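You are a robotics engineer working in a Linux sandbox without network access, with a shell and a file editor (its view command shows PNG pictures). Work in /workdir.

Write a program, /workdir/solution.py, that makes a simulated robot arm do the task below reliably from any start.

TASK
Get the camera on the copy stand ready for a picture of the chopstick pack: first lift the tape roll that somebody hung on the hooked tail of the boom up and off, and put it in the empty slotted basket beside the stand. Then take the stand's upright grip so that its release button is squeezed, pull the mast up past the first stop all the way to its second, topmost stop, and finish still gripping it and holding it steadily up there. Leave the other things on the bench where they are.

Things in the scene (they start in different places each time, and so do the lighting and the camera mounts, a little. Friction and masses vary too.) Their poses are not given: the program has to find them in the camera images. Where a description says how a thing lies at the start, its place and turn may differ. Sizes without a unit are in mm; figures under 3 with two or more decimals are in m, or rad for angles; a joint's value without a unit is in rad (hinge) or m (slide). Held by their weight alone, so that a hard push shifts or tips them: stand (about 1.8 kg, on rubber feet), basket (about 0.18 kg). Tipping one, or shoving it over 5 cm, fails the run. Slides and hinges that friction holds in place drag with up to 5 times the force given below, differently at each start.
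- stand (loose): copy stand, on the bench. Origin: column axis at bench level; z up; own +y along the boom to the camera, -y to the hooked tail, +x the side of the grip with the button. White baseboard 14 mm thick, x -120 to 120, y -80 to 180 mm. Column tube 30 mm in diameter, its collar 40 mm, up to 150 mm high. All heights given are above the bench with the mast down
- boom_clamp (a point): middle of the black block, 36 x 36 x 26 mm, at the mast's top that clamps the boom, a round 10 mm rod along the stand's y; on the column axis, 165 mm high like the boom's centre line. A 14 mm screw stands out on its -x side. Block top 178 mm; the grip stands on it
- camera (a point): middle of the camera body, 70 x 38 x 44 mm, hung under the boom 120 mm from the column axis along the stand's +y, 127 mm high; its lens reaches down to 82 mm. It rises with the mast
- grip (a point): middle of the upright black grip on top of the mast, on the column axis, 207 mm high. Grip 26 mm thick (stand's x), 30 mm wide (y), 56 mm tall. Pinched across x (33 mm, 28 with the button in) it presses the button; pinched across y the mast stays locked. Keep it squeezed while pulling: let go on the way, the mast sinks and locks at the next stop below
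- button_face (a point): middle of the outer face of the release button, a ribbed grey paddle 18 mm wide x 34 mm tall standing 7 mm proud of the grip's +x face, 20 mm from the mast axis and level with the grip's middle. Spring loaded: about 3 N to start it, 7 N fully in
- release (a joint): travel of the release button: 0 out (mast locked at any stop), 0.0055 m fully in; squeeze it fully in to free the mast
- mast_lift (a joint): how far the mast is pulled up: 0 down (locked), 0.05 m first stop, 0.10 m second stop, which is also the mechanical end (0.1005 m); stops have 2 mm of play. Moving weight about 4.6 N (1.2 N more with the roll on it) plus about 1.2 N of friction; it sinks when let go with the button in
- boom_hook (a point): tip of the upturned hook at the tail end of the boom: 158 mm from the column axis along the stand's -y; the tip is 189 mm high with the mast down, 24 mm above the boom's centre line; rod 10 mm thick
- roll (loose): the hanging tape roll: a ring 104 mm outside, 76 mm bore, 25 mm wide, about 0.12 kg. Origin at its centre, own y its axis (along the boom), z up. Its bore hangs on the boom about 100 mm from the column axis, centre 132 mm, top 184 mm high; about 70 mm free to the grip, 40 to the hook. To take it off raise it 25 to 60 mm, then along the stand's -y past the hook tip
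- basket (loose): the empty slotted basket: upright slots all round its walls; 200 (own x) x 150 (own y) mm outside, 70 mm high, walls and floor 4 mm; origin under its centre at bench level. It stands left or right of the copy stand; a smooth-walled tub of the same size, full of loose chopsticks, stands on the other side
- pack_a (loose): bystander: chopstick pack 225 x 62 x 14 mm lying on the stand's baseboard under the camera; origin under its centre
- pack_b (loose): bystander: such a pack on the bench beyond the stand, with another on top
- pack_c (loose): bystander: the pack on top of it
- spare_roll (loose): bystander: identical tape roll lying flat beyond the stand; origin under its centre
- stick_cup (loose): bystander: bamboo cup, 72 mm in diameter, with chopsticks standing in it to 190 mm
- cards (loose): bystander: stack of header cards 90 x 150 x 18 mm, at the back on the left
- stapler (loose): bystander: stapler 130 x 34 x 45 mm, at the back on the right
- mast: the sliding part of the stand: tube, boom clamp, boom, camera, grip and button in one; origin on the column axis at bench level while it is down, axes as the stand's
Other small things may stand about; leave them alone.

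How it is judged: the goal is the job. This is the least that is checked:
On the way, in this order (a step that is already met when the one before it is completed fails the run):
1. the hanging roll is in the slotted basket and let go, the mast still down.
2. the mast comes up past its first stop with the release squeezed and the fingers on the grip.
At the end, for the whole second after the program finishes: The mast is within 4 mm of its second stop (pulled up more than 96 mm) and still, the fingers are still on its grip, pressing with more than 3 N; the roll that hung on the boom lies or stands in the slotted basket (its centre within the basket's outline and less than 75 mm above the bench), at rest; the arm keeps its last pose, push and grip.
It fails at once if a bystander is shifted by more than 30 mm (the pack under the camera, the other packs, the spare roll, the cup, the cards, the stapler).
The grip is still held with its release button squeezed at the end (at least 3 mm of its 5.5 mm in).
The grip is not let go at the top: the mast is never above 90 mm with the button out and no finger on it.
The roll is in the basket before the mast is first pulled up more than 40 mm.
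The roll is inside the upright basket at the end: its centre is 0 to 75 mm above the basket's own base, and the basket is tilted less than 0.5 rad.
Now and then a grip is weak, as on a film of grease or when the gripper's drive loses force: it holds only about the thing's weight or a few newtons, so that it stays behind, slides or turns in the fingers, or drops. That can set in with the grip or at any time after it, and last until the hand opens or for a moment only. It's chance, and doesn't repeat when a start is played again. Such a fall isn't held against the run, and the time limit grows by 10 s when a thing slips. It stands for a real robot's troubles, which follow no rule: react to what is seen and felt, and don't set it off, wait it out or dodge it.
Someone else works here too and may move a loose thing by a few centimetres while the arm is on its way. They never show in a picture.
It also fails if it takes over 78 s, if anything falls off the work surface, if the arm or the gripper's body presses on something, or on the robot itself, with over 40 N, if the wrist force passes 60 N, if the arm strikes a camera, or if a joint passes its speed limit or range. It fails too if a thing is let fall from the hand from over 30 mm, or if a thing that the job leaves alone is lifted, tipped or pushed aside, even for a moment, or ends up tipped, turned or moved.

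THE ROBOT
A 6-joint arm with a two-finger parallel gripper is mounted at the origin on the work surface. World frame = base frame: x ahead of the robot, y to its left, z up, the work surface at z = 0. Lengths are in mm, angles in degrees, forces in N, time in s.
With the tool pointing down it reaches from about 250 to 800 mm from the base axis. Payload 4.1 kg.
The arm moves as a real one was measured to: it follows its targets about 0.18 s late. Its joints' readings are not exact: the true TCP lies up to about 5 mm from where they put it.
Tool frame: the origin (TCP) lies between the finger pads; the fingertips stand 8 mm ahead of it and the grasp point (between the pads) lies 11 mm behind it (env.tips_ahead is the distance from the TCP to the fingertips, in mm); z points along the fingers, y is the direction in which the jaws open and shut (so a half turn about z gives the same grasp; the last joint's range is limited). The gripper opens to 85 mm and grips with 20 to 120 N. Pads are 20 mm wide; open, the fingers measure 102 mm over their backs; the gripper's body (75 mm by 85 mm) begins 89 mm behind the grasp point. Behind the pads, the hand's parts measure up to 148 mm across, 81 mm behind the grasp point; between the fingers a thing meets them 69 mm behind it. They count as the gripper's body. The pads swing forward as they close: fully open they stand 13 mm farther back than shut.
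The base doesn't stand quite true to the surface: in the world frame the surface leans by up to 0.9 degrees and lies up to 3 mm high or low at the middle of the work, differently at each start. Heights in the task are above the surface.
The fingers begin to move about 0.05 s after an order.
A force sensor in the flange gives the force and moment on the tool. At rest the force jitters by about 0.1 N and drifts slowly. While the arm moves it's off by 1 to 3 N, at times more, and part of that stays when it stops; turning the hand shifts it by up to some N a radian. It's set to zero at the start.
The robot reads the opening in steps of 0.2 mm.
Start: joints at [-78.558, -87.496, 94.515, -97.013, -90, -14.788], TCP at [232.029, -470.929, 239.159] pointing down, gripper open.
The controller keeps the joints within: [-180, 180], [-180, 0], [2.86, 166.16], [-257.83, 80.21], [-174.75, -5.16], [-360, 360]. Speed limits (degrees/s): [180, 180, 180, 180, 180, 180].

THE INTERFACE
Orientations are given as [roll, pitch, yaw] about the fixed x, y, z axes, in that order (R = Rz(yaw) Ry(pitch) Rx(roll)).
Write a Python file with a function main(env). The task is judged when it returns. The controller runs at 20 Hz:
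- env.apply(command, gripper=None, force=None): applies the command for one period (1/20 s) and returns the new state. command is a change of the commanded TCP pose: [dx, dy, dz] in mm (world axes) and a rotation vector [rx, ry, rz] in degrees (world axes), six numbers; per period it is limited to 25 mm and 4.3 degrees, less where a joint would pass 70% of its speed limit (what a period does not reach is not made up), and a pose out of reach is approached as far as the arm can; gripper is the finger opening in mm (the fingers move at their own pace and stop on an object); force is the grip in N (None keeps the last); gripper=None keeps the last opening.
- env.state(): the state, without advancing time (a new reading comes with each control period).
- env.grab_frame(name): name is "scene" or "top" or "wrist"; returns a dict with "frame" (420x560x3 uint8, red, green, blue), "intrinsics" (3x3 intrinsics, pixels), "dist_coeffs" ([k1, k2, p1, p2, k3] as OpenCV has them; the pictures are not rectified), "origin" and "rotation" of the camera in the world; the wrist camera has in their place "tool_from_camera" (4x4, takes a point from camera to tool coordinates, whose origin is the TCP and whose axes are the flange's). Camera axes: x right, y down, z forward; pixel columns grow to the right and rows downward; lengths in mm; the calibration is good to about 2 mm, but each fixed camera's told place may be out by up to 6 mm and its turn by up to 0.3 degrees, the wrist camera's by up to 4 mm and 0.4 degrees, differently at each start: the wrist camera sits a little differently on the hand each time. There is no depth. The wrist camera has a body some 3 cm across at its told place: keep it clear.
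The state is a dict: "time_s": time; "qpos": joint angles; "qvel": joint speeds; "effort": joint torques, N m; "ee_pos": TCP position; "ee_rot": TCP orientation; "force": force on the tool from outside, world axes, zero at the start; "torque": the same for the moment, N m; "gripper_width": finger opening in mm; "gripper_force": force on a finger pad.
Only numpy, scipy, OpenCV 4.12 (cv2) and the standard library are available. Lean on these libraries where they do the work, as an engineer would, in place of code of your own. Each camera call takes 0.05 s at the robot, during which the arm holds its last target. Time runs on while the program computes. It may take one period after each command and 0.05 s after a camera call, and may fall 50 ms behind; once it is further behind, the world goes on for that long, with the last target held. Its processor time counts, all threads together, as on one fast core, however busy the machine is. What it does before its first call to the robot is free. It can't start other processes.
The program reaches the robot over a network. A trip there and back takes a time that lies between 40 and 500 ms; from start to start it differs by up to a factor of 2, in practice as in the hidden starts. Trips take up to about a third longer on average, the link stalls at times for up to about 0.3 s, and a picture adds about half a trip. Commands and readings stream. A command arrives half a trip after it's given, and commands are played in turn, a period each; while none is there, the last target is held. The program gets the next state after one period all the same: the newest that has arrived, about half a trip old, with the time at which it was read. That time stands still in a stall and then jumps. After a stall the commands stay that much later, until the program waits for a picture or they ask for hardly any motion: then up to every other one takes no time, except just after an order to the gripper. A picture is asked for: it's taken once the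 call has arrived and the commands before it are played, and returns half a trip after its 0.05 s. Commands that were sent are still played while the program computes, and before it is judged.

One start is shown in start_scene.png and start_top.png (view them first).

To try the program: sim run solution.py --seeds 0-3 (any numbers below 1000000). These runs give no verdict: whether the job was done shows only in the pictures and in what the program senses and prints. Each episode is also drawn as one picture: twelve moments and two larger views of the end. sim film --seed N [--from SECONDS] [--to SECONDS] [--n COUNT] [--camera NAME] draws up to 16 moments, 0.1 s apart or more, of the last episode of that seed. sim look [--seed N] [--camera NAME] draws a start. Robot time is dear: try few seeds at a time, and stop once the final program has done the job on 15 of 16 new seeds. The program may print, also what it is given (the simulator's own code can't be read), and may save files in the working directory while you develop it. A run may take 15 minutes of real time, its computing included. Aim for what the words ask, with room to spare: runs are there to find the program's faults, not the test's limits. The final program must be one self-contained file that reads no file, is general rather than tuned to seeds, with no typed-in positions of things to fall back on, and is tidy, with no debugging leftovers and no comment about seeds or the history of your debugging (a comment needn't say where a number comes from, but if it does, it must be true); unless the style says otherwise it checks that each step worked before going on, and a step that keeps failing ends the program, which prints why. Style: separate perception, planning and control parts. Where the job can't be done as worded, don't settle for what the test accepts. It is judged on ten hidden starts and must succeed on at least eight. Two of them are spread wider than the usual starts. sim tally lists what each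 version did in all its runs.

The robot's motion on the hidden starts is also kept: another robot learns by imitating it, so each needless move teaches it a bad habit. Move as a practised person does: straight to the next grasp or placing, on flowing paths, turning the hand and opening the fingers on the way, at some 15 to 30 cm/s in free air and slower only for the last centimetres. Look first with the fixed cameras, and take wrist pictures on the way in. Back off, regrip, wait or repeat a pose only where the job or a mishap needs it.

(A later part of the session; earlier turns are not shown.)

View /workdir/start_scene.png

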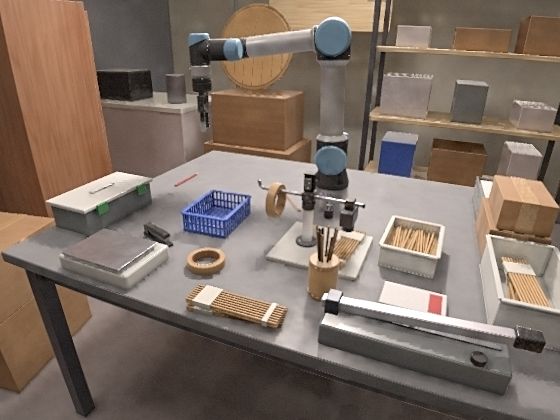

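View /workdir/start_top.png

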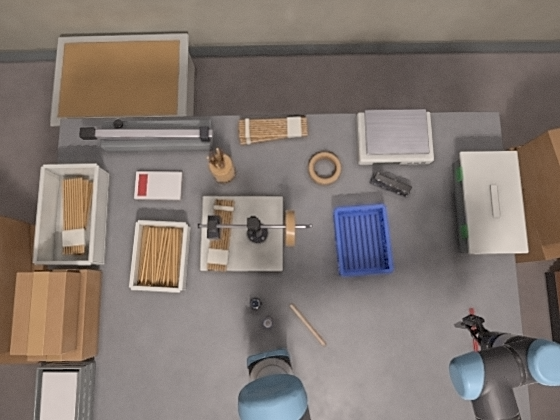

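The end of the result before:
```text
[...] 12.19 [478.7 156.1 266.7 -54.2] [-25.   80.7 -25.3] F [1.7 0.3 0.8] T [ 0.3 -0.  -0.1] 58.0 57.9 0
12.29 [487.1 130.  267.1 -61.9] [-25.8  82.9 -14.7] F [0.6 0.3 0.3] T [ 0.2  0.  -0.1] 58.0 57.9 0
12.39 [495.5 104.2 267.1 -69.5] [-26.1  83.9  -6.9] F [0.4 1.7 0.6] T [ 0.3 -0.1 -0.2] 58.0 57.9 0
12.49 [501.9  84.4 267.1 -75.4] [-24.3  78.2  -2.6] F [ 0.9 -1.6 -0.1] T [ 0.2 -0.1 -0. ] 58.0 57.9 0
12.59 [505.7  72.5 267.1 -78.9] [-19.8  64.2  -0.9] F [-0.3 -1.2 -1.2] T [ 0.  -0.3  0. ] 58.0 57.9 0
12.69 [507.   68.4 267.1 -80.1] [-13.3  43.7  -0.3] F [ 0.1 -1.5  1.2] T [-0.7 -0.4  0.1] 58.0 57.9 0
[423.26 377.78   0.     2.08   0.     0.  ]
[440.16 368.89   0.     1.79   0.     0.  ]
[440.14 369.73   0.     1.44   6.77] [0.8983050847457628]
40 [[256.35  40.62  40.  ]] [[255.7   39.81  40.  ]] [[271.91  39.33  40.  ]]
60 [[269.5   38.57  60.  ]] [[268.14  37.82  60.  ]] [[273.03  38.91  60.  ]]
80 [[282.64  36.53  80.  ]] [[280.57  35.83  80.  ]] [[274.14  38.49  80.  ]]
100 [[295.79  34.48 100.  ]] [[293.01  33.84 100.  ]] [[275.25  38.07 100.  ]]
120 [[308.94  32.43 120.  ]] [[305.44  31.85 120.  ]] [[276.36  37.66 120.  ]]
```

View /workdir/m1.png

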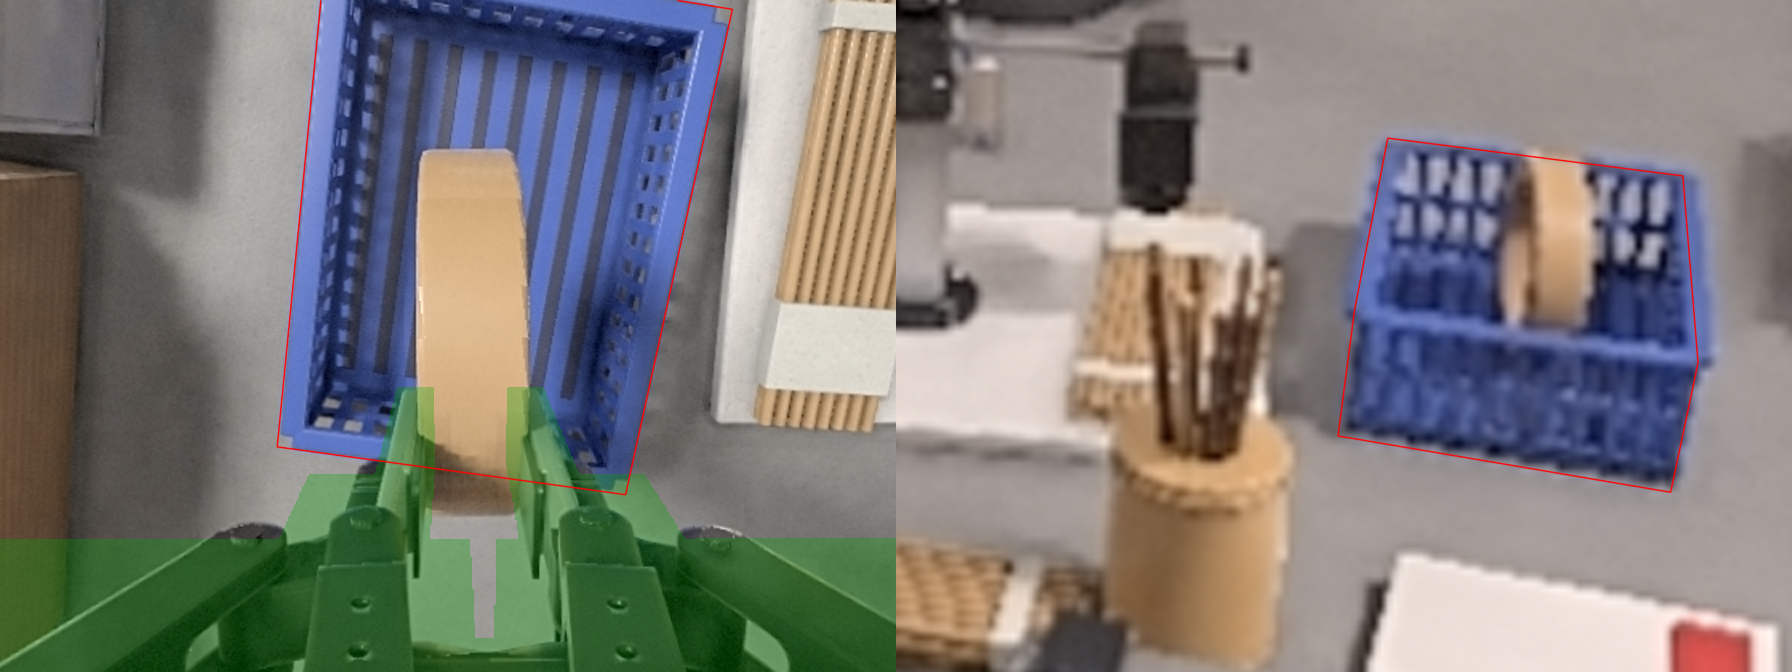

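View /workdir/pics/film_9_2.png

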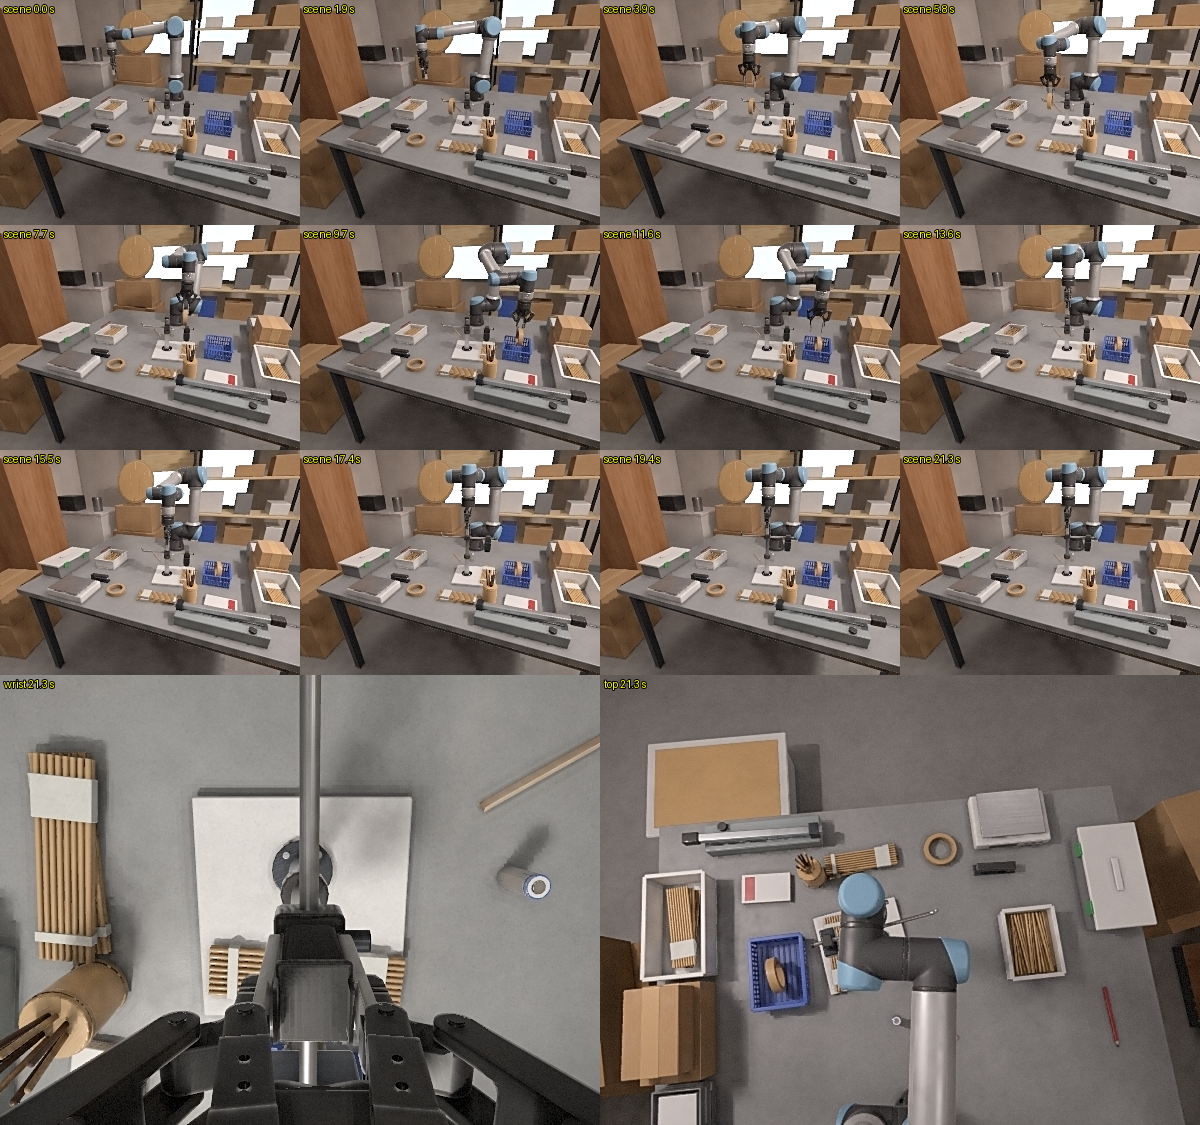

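```bash
cd /workdir; python3 - <<'E'
s=open('src/a_head.py').read()
s=s.replace('''Units are mm, degrees, N and s. The hand always points down, so a hand pose is
(x, y, z, yaw) of the TCP.''','''Units are mm, degrees, N and s. A pose is (x, y, z, yaw, lean about x, lean about y);
for the hand it is that of the TCP, with the fingers pointing down when there is no lean.''')
s=s.replace("import least_squares","import least_squares, minimize")
s=s.replace('"""Pose of a thing: x, y, z, yaw and its lean about the world\'s x and y."""','"""The coordinate frame at a pose; the lean may be left out."""')
s=s.replace("BASKET_WALL = 4.0","BASKET_RIM = box((-107, 107), (-82, 82), (70,))\nBASKET_WALL = 4.0")
s=s.replace("ROLL_ZONE = box((-54, 54), (-120, -78), (132,))","ROLL_ZONE = box((-54, 54), (-120, -78), (132,))  # hides the board while the roll hangs there")
s=s.replace('''def hanging_roll(''','''def tilted_roll(x, y, z, tilt_x, tilt_y):
    """A roll turned from lying flat by a level rotation vector."""
    return Roll(np.array([x, y, z]), Rotation.from_rotvec([tilt_x, tilt_y, 0], degrees=True).apply(UP))


def roll_in_hand(roll, hand):
    return Roll(hand.local(roll.centre), roll.axis @ hand.axes)


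def roll_in_world(held, hand):
    return Roll(hand.world(held.centre), hand.axes @ held.axis)


def on_boom(roll, stand):
    """Whether the boom's tail passes through the roll's bore."""
    x, y, z = stand.local(roll.centre)
    return np.hypot(x, z - BOOM[:, 2].mean()) < ROLL_RADIUS and HOOK[:, 1].min() - ROLL_WIDTH < y < 0


def in_basket(roll, basket):
    return (np.abs(basket.local(roll.centre)) < BASKET.max(0) - (10, 10, 0)).all()


def hanging_roll(''')
open('src/a_head.py','w').write(s)

s=open('src/b_perc.py').read()
s=s.replace("self.tan = (red - blue) / (self.grey + 20)","self.tan = np.minimum(red - blue, 3 * (green - blue)) / (self.grey + 20)")
s=s.replace('''    return cv2.fillConvexPoly(mask, np.round(hull).astype(np.int32), 1) > 0
''','''    return cv2.fillConvexPoly(mask, np.round(hull).astype(np.int32), 1) > 0
''')
a=s.index("def refind_stand")
s=s[:a]+'''def refind_stand(wrist, stand, lifts=(0.0,)):
    """Measure the stand from close by, allowing for its having been moved.

    Returns its frame (None if it isn't seen) and the one of the mast's lifts that fits best.
    """
    rough = search_stand(wrist, stand.origin + NUDGES, stand.yaw + np.arange(-20, 21, 4))
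    level = fit_stand(wrist, rough, (10, 10, 3, 5, 0, 0), (14, 7, 3))
    if level is None:
        return None, lifts[0]
    leaning = Frame(np.r_[level.pose[:4], stand.pose[4:]])
    mast = (CAMERA, CAMERA_CLAMP, SCREW, BLOCK, GRIP_CAP)
    lift = lifts[best_outline(wrist, black_map(wrist),
                              [[leaning.world(part + UP * lift) for part in mast] for lift in lifts])]
    return fit_stand(wrist, leaning, (3, 3, 2, 1, 0.3, 0.3), (8, 4, 2), lift), lift


def fit_basket(view, guess, height_spread, reaches):
    shape = np.vstack([BASKET, BASKET_RIM])
    image = 150 * np.clip(view.blue, 0, 2 * BLUE_LEVEL)
    pose, shares = fit_outlines(view, [image], lambda pose: [Frame(pose).world(shape)],
                                guess, (20, 20, height_spread, 10), reaches)
    DBG.append(('basket',pose,np.round(shares,2)))
    return Frame(pose) if shares[0] > 0.5 else None


def find_basket(top):
    """The slotted basket is the blue patch of its own size in the top picture."""
    mask = cv2.morphologyEx(np.uint8(top.blue > BLUE_LEVEL), cv2.MORPH_CLOSE, np.ones((5, 5), np.uint8))
    contours, _ = cv2.findContours(mask, cv2.RETR_EXTERNAL, cv2.CHAIN_APPROX_SIMPLE)
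    size = np.ptp(BASKET_RIM[:, :2], axis=0)
    candidates = []
    for contour in contours:
        rim = top.on_plane(contour[:, 0], BASKET_RIM[0, 2])
        centre, sides, angle = cv2.minAreaRect(rim[:, :2].astype(np.float32))
        yaw = nearest_half_turn(angle + 90 * (sides[0] < sides[1]), 0)
        candidates.append((np.abs(np.sort(sides)[::-1] - size).sum(), (*centre, 0, yaw)))
    if not candidates or min(candidates)[0] > 70:
        return None
    return fit_basket(top, min(candidates)[1], 0, (5, 2))


def refind_basket(wrist, basket):
    """Measure the basket from above, allowing for its having been moved."""
    rim = np.vstack([box((-99, 99), (-60, -30, 0, 30, 60), (70,)), box((-80, -40, 0, 40, 80), (-74, 74), (70,))])
    beyond = rim * (1.16, 1.22, 1)
    blue = np.float32(wrist.blue > BLUE_LEVEL) * wrist.clear
    origins, yaws = basket.origin + NUDGES, basket.yaw + np.arange(-30, 31, 5)

    def blueness(points, yaw):
        return sample(blue, wrist.project(origins[:, None] + Frame((0, 0, 0, yaw)).world(points))).sum(1)

    scores = [blueness(rim, yaw) - blueness(beyond, yaw) for yaw in yaws]
    turn, place = np.unravel_index(np.argmax(scores - np.linalg.norm(NUDGES, axis=1) / 200), np.shape(scores))
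    return fit_basket(wrist, np.r_[origins[place], yaws[turn]], 2, (20, 10, 4, 2))


def roll_map(view):
    return 150 * np.clip(view.tan, 0.1, 1.6 * TAN_LEVEL)


def find_hanging_roll(wrist, stand):
    """The roll on the boom's tail, or None if it isn't there."""
    image = roll_map(wrist)
    places = np.arange(-148, -40, 4)
    along = places[best_outline(wrist, image, [[roll_rims(hanging_roll(stand, y))] for y in places])]
    fit, shares = fit_outlines(wrist, [image], lambda place: [roll_rims(hanging_roll(stand, *place))],
                               (along, 0, 0), (5, 5, 3), (14, 7, 3))
    roll = hanging_roll(stand, *fit)
    filled = (wrist.tan > TAN_LEVEL)[wrist.silhouette(roll_rims(roll))]
    DBG.append(('roll',fit,np.round(shares,2),filled.mean().round(2)))
    return roll if shares[0] > 0.45 and filled.mean() > 0.6 else None


def find_held_roll(wrist, hand, held):
    """Where the roll is in the hand now: it may have slid or swung between the pads."""
    def slid(shift):
        return Roll(held.centre + shift, held.axis)

    image = roll_map(wrist)
    best, best_share = held, 0.5
    for across, down in product((0, -held.centre[0]), (0, -18)):
        shift, shares = fit_outlines(wrist, [image], lambda shift: [roll_rims(roll_in_world(slid(shift), hand))],
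                                     (across, 0, down), (8, 3, 8), (24, 12, 5, 2))
        DBG.append(('held',shift,np.round(shares,2)))
        if shares[0] > best_share:
            best, best_share = slid(shift), shares[0]
        if best_share > 0.9:
            break
    return best


def fresh_tan(view, earlier):
    """Mask of what is tan in a fixed camera's picture and wasn't in its earlier one."""
    old = cv2.dilate(np.uint8(earlier.tan > 0.8 * TAN_LEVEL), np.ones((3, 3), np.uint8))
    return (view.tan > TAN_LEVEL) & (old == 0)


def roll_shows_in_basket(view, earlier, basket):
    inside = view.silhouette(basket.world(BASKET * (0.85, 0.8, 1)))
    pixel = np.linalg.norm(basket.origin - view.origin) / view.matrix[0, 0]
    DBG.append(('inbasket',round((fresh_tan(view, earlier) & inside).sum() * pixel ** 2)))
    return (fresh_tan(view, earlier) & inside).sum() * pixel ** 2 > 0.6 * ROLL_RADIUS * ROLL_WIDTH


def spot_fallen_roll(views, earlier_views):
    """Rough place of the roll-sized patch of fresh tan in the fixed cameras, or None."""
    places = box(np.arange(150, 850, 10), np.arange(-600, 601, 10), (15, 50))
    area = np.zeros(len(places))
    for view, earlier in zip(views, earlier_views):
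        pixel = np.linalg.norm(places.mean(0) - view.origin) / view.matrix[0, 0]
        density = cv2.GaussianBlur(np.float32(fresh_tan(view, earlier)), (0, 0), ROLL_RADIUS / pixel)
        area += sample(density, view.project(places)[None])[0] * 2 * np.pi * ROLL_RADIUS ** 2
    DBG.append(('spot',places[area.argmax()],area.max().round()))
    return places[area.argmax()] if area.max() > 500 else None


def roll_silhouette(view, roll):
    one_end, other_end = np.split(roll_rims(roll, BORE_RADIUS), 2)
    return view.silhouette(roll_rims(roll)) & ~(view.silhouette(one_end) & view.silhouette(other_end))


def find_fallen_roll(wrist, place):
    """Pose of the roll that lies, leans or stands near a place, from its silhouette; or None."""
    stripes = cv2.morphologyEx(wrist.grey, cv2.MORPH_BLACKHAT, np.ones((7, 7), np.uint8)) > 0.3 * wrist.grey
    smooth_tan = cv2.morphologyEx(np.uint8((wrist.tan > TAN_LEVEL) & ~stripes), cv2.MORPH_OPEN,
                                  cv2.getStructuringElement(cv2.MORPH_ELLIPSE, (9, 9)))
    column, row = np.round(wrist.project(place)).astype(int)
    window = np.s_[max(row - 90, 0):row + 90, max(column - 90, 0):column + 90]
    padded = np.pad(np.float32(smooth_tan), 70)
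    surroundings = padded[window[0].start:window[0].stop + 140, window[1].start:window[1].stop + 140]

    def shape_and_margin(pose):
        shape = np.uint8(roll_silhouette(wrist, tilted_roll(*pose)))
        return shape, cv2.dilate(shape, np.ones((11, 11), np.uint8)) - shape

    def mismatch(pose):
        shape, margin = shape_and_margin(pose)
        agreement = cv2.countNonZero(shape & smooth_tan) - cv2.countNonZero(margin & smooth_tan)
        bottom = roll_rims(tilted_roll(*pose))[:, 2].min()
        return 1 - agreement / (cv2.countNonZero(shape) + 1) + 0.001 * abs(bottom)

    guesses = []
    for tilt, azimuth in [(0, 0), *product((25, 45, 62, 77), range(0, 360, 30)), *product((90,), range(0, 180, 12))]:
        turn = tilt * heading(azimuth)[:2]
        height = -roll_rims(tilted_roll(0, 0, 0, *turn))[:, 2].min()
        shape, margin = shape_and_margin(np.r_[wrist.on_plane([(column, row)], height)[0], turn])
        match = cv2.matchTemplate(surroundings, np.float32(shape[window]) - margin[window], cv2.TM_CCORR)
        _, score, _, (right, down) = cv2.minMaxLoc(match)
        centre = wrist.on_plane([(column + right - 70, row + down - 70)], height)[0]
        guesses.append((-score / shape.sum(), *centre, *turn))
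    simplex = np.vstack([np.zeros(5), np.diag([4, 4, 12, 8, 8])])
    fits = [minimize(mismatch, guess[1:], method="Nelder-Mead",
                     options={"initial_simplex": guess[1:] + simplex, "maxfev": 130})
            for guess in sorted(guesses)[:3]]
    best = min(fits, key=lambda fit: fit.fun)
    DBG.append(('fallen',[(f.x,round(f.fun,2)) for f in fits]))
    return tilted_roll(*best.x) if best.fun < 0.45 else None


def lay_there_before(roll, top):
    """Whether an earlier top picture already shows a tan ring in the roll's place."""
    wall, bore = (sample(top.tan, top.project(roll_rims(roll, radius))[None]).mean() for radius in (45, 15))
    return wall > 0.8 * TAN_LEVEL and bore < 0.6 * wall


def free_room(top, points):
    """Distance from points to the nearest visible edge or coloured thing in the top picture."""
    edges = cv2.Canny(np.uint8(cv2.GaussianBlur(top.grey, (0, 0), 1)), 30, 70)
    bare = np.uint8((edges == 0) & (top.tan < TAN_LEVEL) & (top.blue < BLUE_LEVEL))
    return sample(cv2.distanceTransform(bare, cv2.DIST_L2, 3), top.project(points)) * top.origin[2] / top.matrix[0, 0]


def mast_rise(before, after, stand, lift, most):
    """How far the mast rose between two wrist pictures that show it in the hand; None if unclear.

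    Both views must be given the same camera pose, less the hand's rise of `most`.
    """


def grip_slip(before, after, stand, lift):
    """How far the grip slid down in the fingers between two wrist pictures; None if it is gone."""
    across = np.arange(-9, 10, 2)
    surface = np.vstack([box(across, np.arange(-15, 19, 0.5), (235,)), box(across, (-15,), np.arange(200, 235)),
                         box(np.arange(-36, -23, 2), np.arange(-11, 3, 0.5), (168,))])
    slips = np.arange(-3, 40, 0.25)
    points = stand.world(surface + UP * (lift - slips)[:, None, None])
    pattern = sample(black_map(before), before.project(points[slips == 0]))
    match = cv2.matchTemplate(sample(black_map(after), before.project(points)), pattern, cv2.TM_CCOEFF_NORMED)
    DBG.append(('slip',slips[match.argmax()],match.max().round(2)))
    return slips[match.argmax()] if match.max() > 0.6 else None


'''
a=s.index("def mast_rise"); b=s.index("def grip_slip"); s=s[:a]+s[b:]
s=s.replace('''def wrist_mount_error''','''def best_outline(view, image, candidates):
    """Index of the candidate, a list of convex parts, whose outlines lie on the most edge."""
    scores = []
    for parts in candidates:
        strengths = [np.zeros(5)]
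        for vertices in parts:
            weights, normals = outline_points(view, [vertices], 0)
            if len(weights):
                _, fall = edge_profiles(view, image, weights @ view.project(vertices), normals, 2)
                strengths.append(np.minimum(fall.max(1), 15))
        scores.append(np.concatenate(strengths).mean())
    return int(np.argmax(gaussian_filter1d(scores, 0.7)))


def wrist_mount_error''')
s=s.replace("TAN_LEVEL, BLUE_LEVEL = 0.33, 0.25\n","TAN_LEVEL, BLUE_LEVEL = 0.33, 0.25\nNUDGES = box(np.arange(-66, 67, 6), np.arange(-66, 67, 6), (0,))  # how a thing may have been moved\n")
s=s.replace("DBG.append(np.round(shares,2))","DBG.append(('stand',pose,np.round(shares,2)))")
open('src/b_perc.py','w').write(s)

s=open('src/c_plan.py').read()
s=s.replace('''def raised(pose, height):
    return pose + (0, 0, height, 0)
''','''def hand_pose(position, yaw, lean=(0.0, 0.0)):
    return np.r_[position, yaw, lean]


def shifted(pose, offset):
    return pose + np.r_[offset, 0, 0, 0]


def raised(pose, height):
    return shifted(pose, height * UP)
''')
s=s.replace("FAST, STEADY, SLOW = 290.0, 160.0, 70.0","FAST, STEADY, SLOW = 290.0, 150.0, 60.0")
s=s.replace("ROLL_OPENING, GRIP_OPENING = 50.0, 58.0","ROLL_OPENING, GRIP_OPENING = 50.0, 58.0\nCARRY_HEIGHT = 120.0  # of the roll's lowest point, well above the basket's and the tub's rims")
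s=s.replace("return np.r_[pose[:2], height, pose[3]]","return raised(pose, height - pose[2])")
s=s.replace('''    wanted = min(''','''    inside = stand.local(start[:3])[0]
    if abs(inside) < 130:  # sideways from under the boom, then over it
        out = shifted(start, stand.axes[:, 0] * (np.copysign(130, inside) - inside))
        routes.append([out, raised(out, over - out[2]), between(1, over)])
    wanted = min(''')
a=s.index("def plan_hanging_grasp"); b=s.index("def load_points")
s=s[:a]+'''def plan_descent(goal, straight):
    """Line up over the goal while coming down, and cover the last part straight and slower."""
    return [Leg(raised(goal, straight), FAST, 15), Leg(goal, STEADY)]


def plan_boom_view(stand):
    """On the way in to the roll: from here the wrist camera sees it with the board and the grip."""
    return hand_pose(stand.world(ROLL_ON_BOOM + (-22, -12, 128)), stand.yaw)


def plan_bench_view(place):
    """Puts the wrist camera straight above a place."""
    yaw = bearing(place)
    distance = np.clip(np.linalg.norm(place[:2]) - 68, 280, 740)
    return hand_pose(distance * heading(yaw) + 270 * UP, yaw)


def plan_hanging_grasp(roll, stand):
    """Pinch the roll's width just beside the boom, so that the pads cover the whole ring wall."""
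    along = stand.local(roll.centre - 22 * np.cross(roll.axis, UP))[1]
    return hand_pose(stand.world([-22, along, ROLL_ON_BOOM[2] + 26]), bearing(roll.axis) - 90)


def plan_fallen_grasp(roll, stand, basket, room_at, yaw):
    """Hand pose and opening for a fallen roll: across its width if it stands, else across its wall."""
    tilt = np.degrees(np.arccos(abs(roll.axis[2])))
    level = bearing(roll.axis) + 90
    if tilt > 55:
        slope = np.cross(roll.axis, heading(level))
        top = roll.centre + 40 * np.sign(slope[2]) * slope
        opening = min(85.0, ROLL_OPENING + 90 - tilt)
        options = [(top + side * heading(level) - 10 * UP, level, abs(side) / 5) for side in (0, -25, 25)]
    else:
        opening = 40.0
        options = [(roll.centre + (ROLL_RADIUS + BORE_RADIUS) / 2 * (out - (out @ roll.axis) * roll.axis) + 2 * UP,
                    bearing(out) + 90, 0) for out in heading(level + np.arange(0, 360, 20 if tilt < 15 else 180))]
    poses = np.array([hand_pose(spot, nearest_half_turn(turn, yaw)) for spot, turn, _ in options])
    poses[:, 2] = np.maximum(poses[:, 2], stand.origin[2] + 13)
    body = hand_points(opening)
    shaft = np.vstack([body + height * UP for height in range(0, 200, 20)])
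    to_basket = box_distance(basket.local(carried_along(body, poses)), np.vstack([BASKET, BASKET_RIM])).min(1)
    gap = np.minimum(stand_clearance(stand, shaft, poses), to_basket)
    fingers = room_at(carried_along(body[body[:, 2] < 0], poses)).min(1)
    flanks = room_at(carried_along(box((0,), (-74, 74), (0,)), poses)).min(1)
    best = np.argmax(3 * np.minimum(gap, 15) + np.minimum(fingers, 15) + 0.3 * np.minimum(flanks, 30)
                     - 0.03 * np.abs(poses[:, 3] - yaw) - [penalty for *_, penalty in options])
    if gap[best] < 2 or not 250 < np.linalg.norm(poses[best, :2]) < 810:
        raise StepFailed("the roll fell where the hand cannot get at it")
    return poses[best], opening


def plan_lift_off(pose, held, stand):
    """First legs with the roll in hand: up from the bench, or up and out past the hook.

    On the boom it is raised near the most its bore allows, so that it still clears the
    hook if it sags in the fingers.
    """
    roll = roll_in_world(held, Frame(pose))
    if not on_boom(roll, stand):
        return [Leg(raised(pose, max(1, CARRY_HEIGHT - roll_rims(roll)[:, 2].min())), FAST, 25)]
    along = stand.local(roll.centre)[1]
    past_hook = HOOK[:, 1].min() - ROLL_WIDTH / 2 - CLEARANCE
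    lifted, free = (shifted(pose, stand.world([0, y, ROLL_ON_BOOM[2] + 52]) - roll.centre) for y in (along, past_hook))
    to_hook = along - ROLL_WIDTH / 2 - HOOK[:, 1].max()
    return [Leg(lifted, STEADY, np.clip(to_hook - 5, 0, 20)), Leg(free, FAST, 18)]


'''+s[b:]
s=s.replace("yaw + options[:, 2]]","yaw + options[:, 2], np.zeros((len(options), 2))]")
s=s.replace("UP * (1.5 - rims","UP * (2 - rims")
a=s.index("def plan_mast_grasp")
s=s[:a]+'''def plan_mast_grasp(stand, lift):
    """Pinch the grip across its button, the hand in line with the mast."""
    return hand_pose(stand.world(GRIP_MIDDLE + UP * (lift - 13)), stand.yaw - 90, stand.pose[4:])


def plan_mast_view(stand, lift):
    """On the way in to the grip, the fingertips some 25 mm above it."""
    return raised(plan_mast_grasp(stand, lift), 75)


'''
open('src/c_plan.py','w').write(s)
E
cat > src/d_ctrl.py <<'E'
# ======================================================================================
# Control
# ======================================================================================

ATTEMPTS = 4
SQUEEZE = 50.0
BUMP_FORCE = 10.0
EMPTY_WIDTH = 6.0  # the fingers read less than this only when they hold nothing
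BUTTON_IN_WIDTH = (24.2, 28.3)  # less: the pads are off the button; more: it isn't fully in
FLANGE_TO_PADS = 0.19  # m


class Arm:
    """Streams hand poses to the robot and keeps its latest readings."""

    def __init__(self, env):
        self.env = env
        self.state = env.state()
        self.target = hand_pose(self.position, self.yaw)
        self.wrenches = deque([np.r_[self.state["force"], self.state["torque"]]], maxlen=3)

    @property
    def position(self):
        return self.state["ee_pos"]

    @property
    def yaw(self):
        return self.state["ee_rot"][2]

    @property
    def width(self):
        return self.state["gripper_width"]

    @property
    def wrench(self):
        return np.median(self.wrenches, axis=0)

    def empty(self):
        return self.width < EMPTY_WIDTH

    def button_in(self):
        return BUTTON_IN_WIDTH[0] < self.width < BUTTON_IN_WIDTH[1] and self.state["gripper_force"] > 12

    def step(self, pose=None, opening=None):
        """Command a hand pose for one period."""
        pose = self.target if pose is None else pose
        turn = Rotation.from_matrix(Frame(pose).axes @ Frame(self.target).axes.T).as_rotvec(degrees=True)
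        self.state = self.env.apply([*(pose - self.target)[:3], *turn], gripper=opening, force=SQUEEZE)
        self.target = pose
        self.wrenches.append(np.r_[self.state["force"], self.state["torque"]])

    def lag(self):
        turn = nearest_half_turn(self.target[3] - self.yaw, 0)
        return np.linalg.norm([*(self.target[:3] - self.position), turn])

    def settle(self, tolerance):
        for _ in range(20):
            if self.lag() < tolerance:
                break
            self.step()

    def give_way(self):
        """Take the target back to where the hand was felt to touch, so that it stops pushing."""
        start, back = self.target, self.position - self.target[:3]
        count = int(np.linalg.norm(back) // 24) + 1
        for i in range(count):
            self.step(shifted(start, back * (i + 1) / count))

    def move(self, legs, opening=None, within=np.inf, loaded=False):
        """Follow the legs, until the hand is `within` their end.

        Returns False, stopping early, on a bump or if a loaded hand loses its load.
        """
        force, yaw = self.wrench[:3], self.yaw
        poses = trajectory(self.target, legs)
        for i in range(len(poses) + 20):
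            if i >= len(poses) and self.lag() < within:
                break
            self.step(poses[min(i, len(poses) - 1)], opening if i == 0 else None)
            if loaded and self.empty():
                return False
            turning_offset = 0.2 * abs(self.yaw - yaw)
            if np.linalg.norm(self.wrench[:3] - force) > BUMP_FORCE + turning_offset:
                print("The hand bumped into something.")
                self.give_way()
                return False
        return True

    def close(self):
        """Shut the fingers, until they press on something or have come to rest."""
        self.step(opening=0)
        for _ in range(20):
            if self.empty() or self.state["gripper_force"] > 0.7 * SQUEEZE:
                break
            self.step()

    def release(self, opening):
        """Open the fingers, until they are clear of what they held."""
        clear = min(self.width + 12, opening - 2)
        self.step(opening=opening)
        for _ in range(20):
            if self.width > clear:
                break
            self.step()

    def pull(self, way, unloaded):
        """Draw the mast along the vector `way`, then creep on until its end stop is felt.

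        Sideways the hand yields to the mast, so as not to rock the stand. `unloaded` is the
        wrench read before gripping. Returns whether the stop was felt with the button in.
        """
        length = np.linalg.norm(way)
        direction = way / length
        start = self.target
        near_end = shifted(start, direction * max(length - 2, 0))
        stroke = trajectory(start, [Leg(near_end, STEADY)])
        creep = [shifted(near_end, direction * extra) for extra in np.arange(0.3, 9, 0.3)]
        yielded, loads = np.zeros(6), []
        for pose in [*stroke, *creep]:
            self.step(pose + yielded)
            force, torque = np.split(self.wrench - unloaded, 2)
            load, travel = -force @ direction, (self.position - start[:3]) @ direction
            if not self.button_in():
                break
            if travel > length - 3 and len(loads) > 3 and load > np.median(loads[-20:]) + 3:
                self.step(shifted(self.target, direction * ((self.position - self.target[:3]) @ direction + 0.2)))
                return True
            loads.append(load)
            if travel > 3:
                moment = torque + np.cross(FLANGE_TO_PADS * UP, force)
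                yielded[:2] += 0.12 * PERIOD * np.clip(force[:2], -6, 6)
                yielded[4:] += 0.3 * PERIOD * np.clip(moment[:2], -2, 2)
        self.give_way()
        return False


class Job:
    """The steps of the job, each checked and, after a mishap, tried again."""

    def __init__(self, env):
        self.env = env
        self.arm = Arm(env)
        self.start_pose = self.arm.target
        for _ in range(ATTEMPTS):
            top = self.look_from("top")
            self.stand, self.basket = find_stand(top), find_basket(top)
            if self.stand and self.basket:
                break
        else:
            raise StepFailed(f"the top camera doesn't show the {'basket' if self.stand else 'stand'}")
        self.first_views = {"top": top, "scene": self.look_from("scene")}
        self.mount_error = wrist_mount_error(env.grab_frame("wrist"), self.arm.width)

    def look_from(self, camera):
        return fixed_view(self.env.grab_frame(camera))

    def look(self):
        self.arm.settle(2.5)
        shot = self.env.grab_frame("wrist")
        return wrist_view(shot, self.env.state(), self.mount_error)

    def travel(self, goal, opening, first=()):
        """Bring the empty hand to a pose, by way of the `first` legs."""
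        start = first[-1].pose if first else self.arm.target
        legs = [*first, *plan_transfer(start, goal, self.stand, hand_points(opening))]
        if not self.arm.move(legs, opening):
            above = raised(self.arm.target, max(goal[2] - self.arm.target[2], 0) + 40)
            if not self.arm.move([Leg(above, STEADY, 20), Leg(goal)]):
                raise StepFailed("something is in the hand's way")

    def measure_stand(self, viewpoint, opening, lifts=(0.0,)):
        """Update the stand's pose from the wrist picture; returns the picture and the mast's lift.

        viewpoint(stand) is the hand pose to look from, should the stand have been moved far.
        """
        for _ in range(ATTEMPTS):
            view = self.look()
            stand, lift = refind_stand(view, self.stand, lifts)
            if stand is None:
                self.travel(raised(self.arm.target, 40), opening)
                continue
            self.stand = stand
            if np.linalg.norm((viewpoint(stand) - self.arm.target)[:2]) < 30:
                return view, lift
            self.travel(viewpoint(stand), opening)
        raise StepFailed("the wrist camera doesn't show the stand")

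    # The roll

    def stow_roll(self):
        may_hang = True
        for _ in range(ATTEMPTS):
            roll = (self.see_roll_on_boom() if may_hang else None) or self.see_fallen_roll()
            if in_basket(roll, self.basket):
                self.travel(plan_mast_view(self.stand, 0), GRIP_OPENING)
                return
            held = self.pick_up(roll)
            held = held and self.carry(held)
            if held and self.set_down(held):
                return
            print("The roll isn't seen in the basket; looking for it.")
            may_hang = not held and on_boom(roll, self.stand) and self.still_hangs()
        raise StepFailed("the roll could not be brought into the basket")

    def still_hangs(self):
        return roll_shows_on_boom(self.look_from("scene"), self.stand)

    def see_roll_on_boom(self):
        self.travel(plan_boom_view(self.stand), ROLL_OPENING)
        view, _ = self.measure_stand(plan_boom_view, ROLL_OPENING)
        return find_hanging_roll(view, self.stand)

    def spot_roll(self):
        """Where the fixed cameras see the fallen roll once it has stopped rolling, or None."""
        previous = None
        for _ in range(8):
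            place = spot_fallen_roll([self.look_from(name) for name in self.first_views], self.first_views.values())
            if place is None or (previous is not None and np.linalg.norm((place - previous)[:2]) < 12):
                break
            previous = place
        return place

    def see_fallen_roll(self):
        lost_over = np.r_[self.arm.position[:2], 30]
        for attempt in range(ATTEMPTS):
            if attempt == 2:  # the arm may be hiding it from the fixed cameras
                self.travel(self.start_pose, ROLL_OPENING)
            place = self.spot_roll()
            place = lost_over if place is None else place
            rise = Leg(raised(self.arm.target, max(1, 200 - self.arm.target[2])), FAST, 40)
            self.travel(plan_bench_view(place), ROLL_OPENING, [rise])
            roll = find_fallen_roll(self.look(), place)
            if roll and not lay_there_before(roll, self.first_views["top"]):
                return roll
        raise StepFailed("the roll is nowhere to be seen")

    def pick_up(self, roll):
        """Grasp the roll; returns its pose in the hand, or None."""
        if on_boom(roll, self.stand):
            grasp, opening, straight = plan_hanging_grasp(roll, self.stand), ROLL_OPENING, 50
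        else:
            grasp, opening = plan_fallen_grasp(roll, self.stand, self.basket,
                                               partial(free_room, self.first_views["top"]), self.arm.target[3])
            straight = self.arm.target[2] - grasp[2]
        if self.arm.move(plan_descent(grasp, straight), opening, within=6):
            self.arm.close()
            if not self.arm.empty():
                return roll_in_hand(roll, Frame(grasp))
        self.arm.release(opening)
        self.arm.move([Leg(raised(self.arm.target, 50))])
        return None

    def carry(self, held):
        """Bring the roll over the basket and look at both; returns its pose in the hand, or None."""
        for _ in range(ATTEMPTS):
            legs = plan_lift_off(self.arm.target, held, self.stand)
            over = raised(plan_set_down(held, self.basket, self.stand, self.arm.target[3]), CARRY_HEIGHT)
            legs += plan_transfer(legs[-1].pose, over, self.stand, load_points(held))
            arrived = self.arm.move(legs, within=2.5, loaded=True)
            if self.arm.empty():
                print("The roll slipped out of the fingers.")
                return None
            view = self.look()
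            held = find_held_roll(view, Frame(self.arm.target), held)
            if arrived:
                basket = refind_basket(view, self.basket)
                if basket:
                    self.basket = basket
                    return held
                self.basket = find_basket(self.look_from("top")) or self.basket
        raise StepFailed("the roll could not be carried to the basket")

    def set_down(self, held):
        """Leave the roll in the basket and go on to the grip; returns whether it is seen there."""
        place = plan_set_down(held, self.basket, self.stand, self.arm.target[3])
        self.arm.move(plan_descent(place, 85), within=4, loaded=True)
        if not self.arm.empty() and self.arm.target[2] > place[2] + 25:
            held = self.carry(held)
            if held:
                place = plan_set_down(held, self.basket, self.stand, self.arm.target[3])
                self.arm.move([Leg(raised(place, 85), FAST, 15), Leg(place, SLOW)], within=4, loaded=True)
                if not self.arm.empty() and self.arm.target[2] > place[2] + 25:
                    raise StepFailed("something keeps the roll from the basket's floor")
        self.arm.release(ROLL_OPENING)
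        clear = max(self.arm.target[2] + 45, self.basket.origin[2] + BASKET[:, 2].max() + 35)
        self.travel(plan_mast_view(self.stand, 0), GRIP_OPENING,
                    [Leg(raised(self.arm.target, clear - self.arm.target[2]), FAST, 12)])
        return any(roll_shows_in_basket(self.look_from(name), earlier, self.basket)
                   for name, earlier in self.first_views.items())

    # The mast

    def raise_mast(self):
        highest = 0.0  # the most that the mast can be up by
        for _ in range(ATTEMPTS):
            _, lift = self.measure_stand(partial(plan_mast_view, lift=highest), GRIP_OPENING,
                                         np.arange(0, highest + 1, 2.0))
            grasp = plan_mast_grasp(self.stand, lift)
            if self.arm.move(plan_descent(grasp, 58), within=3):
                unloaded = self.arm.wrench
                self.arm.close()
                reached, lift = self.pull_mast(lift, unloaded)
                if reached:
                    return
                print("The hold on the grip failed; taking it afresh.")
                lift = self.rest_mast(lift)
            highest = lift + 4
            self.arm.release(GRIP_OPENING)
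            self.arm.move([Leg(raised(self.arm.target, plan_mast_view(self.stand, highest)[2] - self.arm.target[2]))])
        raise StepFailed("the mast could not be held at its top stop")

    def pull_mast(self, lift, unloaded):
        """Pull the gripped mast up from `lift`; returns whether it is held at the top, and its lift."""
        gripped, base, now = self.look(), self.arm.target[2], lift
        self.arm.step()
        for _ in range(2):
            if not self.arm.button_in():
                break
            felt = self.arm.pull((TOP_STOP - now) * self.stand.axes[:, 2], unloaded)
            slip = grip_slip(gripped, self.look(), self.stand, lift)
            self.arm.step()
            rise = self.arm.position[2] - base
            DBG.append(('pull',felt,round(rise,1),self.arm.wrench-unloaded,self.arm.width))
            if slip is None or self.arm.empty():
                return False, max(lift, lift + rise - 35)
            now = lift + rise - slip
            if felt and now > TOP_STOP - 3 and self.arm.button_in():
                return True, now
            if slip > 15:
                break
        return False, now

    def rest_mast(self, lift):
        """Lower the mast, if it is still in the fingers, to a stop at which it may be let go."""
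        if self.arm.empty():
            return lift
        stop = FIRST_STOP if lift > FIRST_STOP - 3 else 0.0
        for pose in trajectory(self.arm.target, [Leg(raised(self.arm.target, min(0, stop + 4 - lift)), STEADY)]):
            self.arm.step(pose)
        self.arm.settle(2)
        return stop + 4


def main(env):
    try:
        job = Job(env)
        job.stow_roll()
        job.raise_mast()
    except StepFailed as failure:
        print(f"Stopped: {failure}.")
    else:
        print("The roll is in the basket and the mast is held at its top stop.")
E
python3 - <<'E'
s=open('/workdir/src/a_head.py').read()
s=s.replace("from itertools","from functools import partial\nfrom itertools")
open('/workdir/src/a_head.py','w').write(s)
s=open('/workdir/src/b_perc.py').read()
s=s.replace('''def spot_fallen_roll''','''def roll_shows_on_boom(view, stand):
    rings = [roll_rims(hanging_roll(stand, y), 45) for y in np.arange(-148, -40, 4)]
    return (sample(cv2.dilate(view.tan, np.ones((7, 7), np.uint8)), view.project(rings)) > TAN_LEVEL).mean(1).max() > 0.6


def spot_fallen_roll''')
open('/workdir/src/b_perc.py','w').write(s)
s=open('/workdir/dev/wrap.py').read()
s=s.replace("    finally: _pk","    finally:\n        if 'QUIET' not in globals():\n            for x in DBG: print(*x)\n        _pk").replace("shots=e.shots","shots=e.shots,dbg=DBG")
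open('/workdir/dev/wrap.py','w').write(s)
E
cat > dev/run.sh <<'E'
#!/bin/bash
# run.sh seed [tag] [fault file]
cd /workdir; cat src/[a-d]_*.py | grep -v 'DBG' > solution.py; cat src/[a-d]_*.py dev/wrap.py $3 > dev/dev_run.py; rm -f data/last.pkl
(cat src/[a-d]_*.py; echo "DBG=[]") > dev/P.py
sim run dev/dev_run.py --seeds $1; mv data/last.pkl data/r$1$2.pkl
E
(cat src/[a-d]_*.py; echo "DBG=[]") > dev/P.py; python3 dev/t5.py; cat > dev/t7.py <<'E'
import sys; sys.path.insert(0,'dev')
from P import *
import pickle,time
np.set_printoptions(precision=2,suppress=True,linewidth=160,legacy='1.25')
S=pickle.load(open('data/r2.pkl','rb'))['shots']; e=wrist_mount_error(S[2][1],85.5)
V=[wrist_view(f,s,e) if n=='wrist' else fixed_view(f) for n,f,s in S]
s=find_stand(V[0]); b=find_basket(V[0]); s,_=refind_stand(V[3],s); r=find_hanging_roll(V[3],s); g=plan_hanging_grasp(r,s); held=roll_in_hand(r,Frame(g))
st=S[4][2]; find_held_roll(V[4],Frame(np.r_[st['ee_pos'],st['ee_rot'][2]]),held); b=refind_basket(V[4],b)
print(roll_shows_in_basket(V[5],V[0],b),roll_shows_in_basket(V[6],V[1],b),roll_shows_on_boom(V[1],s),roll_shows_on_boom(V[6],s))
spot_fallen_roll(V[5:7],V[0:2]); s,l=refind_stand(V[7],s,np.arange(0,20,2.)); print(l)
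grip_slip(V[8],V[9],s,0);grip_slip(V[8],V[10],s,0);grip_slip(V[8],V[7],s,0)
d=pickle.load(open('data/h1.pkl','rb')); w=wrist_view(*d['w3'],wrist_mount_error(d['wrist'],85.5)); t=time.time(); r=find_fallen_roll(w,w.on_plane([(60,200)],15)[0]); print(r,time.time()-t,lay_there_before(r,fixed_view(d['top'])))
for x in DBG: print(*x)
E
python3 dev/t7.py
```

```text
100 <P.Frame object at 0x7f312904f380> <P.Frame object at 0x7f312904fb60> None
108 <P.Frame object at 0x7f312904f4d0> <P.Frame object at 0x7f312904f9a0> None
113 <P.Frame object at 0x7f314d549b70> <P.Frame object at 0x7f312904f9a0> None
122 <P.Frame object at 0x7f312904f380> <P.Frame object at 0x7f314d549b70> None
125 <P.Frame object at 0x7f314d549b70> <P.Frame object at 0x7f312904f4d0> None
129 <P.Frame object at 0x7f314d549b70> <P.Frame object at 0x7f312904f9a0> None
136 <P.Frame object at 0x7f312904fb60> <P.Frame object at 0x7f312904f4d0> None
144 <P.Frame object at 0x7f312904f9a0> <P.Frame object at 0x7f312904f380> None
True True True False
0.0
Roll(centre=array([ 770.68, -130.49,  -13.11]), axis=array([-0.09, -0.03,  1.  ])) 0.3852968215942383 True
stand [512.35  70.12   0.     9.66   0.     0.  ] [1.]
basket [427.47 379.88   0.     1.25] [1.]
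stand [509.51  68.44  -2.77   9.93   0.     0.  ] [1.]
stand [509.27  68.51  -1.92   9.85   0.07  -0.88] [1. 1.]
roll [-99.12   0.05  -0.47] [0.99] 0.89
held [-0.98  0.31 -2.99] [1.]
basket [440.06 369.67  -0.78   1.48] [0.9]
inbasket 3604
inbasket 2436
spot [430. 380.  50.] 4960.0
stand [508.5   68.92  -1.28   9.82   0.     0.  ] [1.]
stand [508.31  68.66  -1.1    9.77   0.42  -0.62] [1. 1.]
slip 0.5 0.98
slip 0.5 0.97
slip 39.75 0.54
fallen [(array([ 762.34, -132.67,    1.44,   -1.4 ,   -3.99]), 0.19), (array([ 770.68, -130.49,  -13.11,    1.47,   -5.1 ]), 0.16), (array([ 770.55, -130.56,  -12.41,   -1.  ,   -6.2 ]), 0.16)]
```

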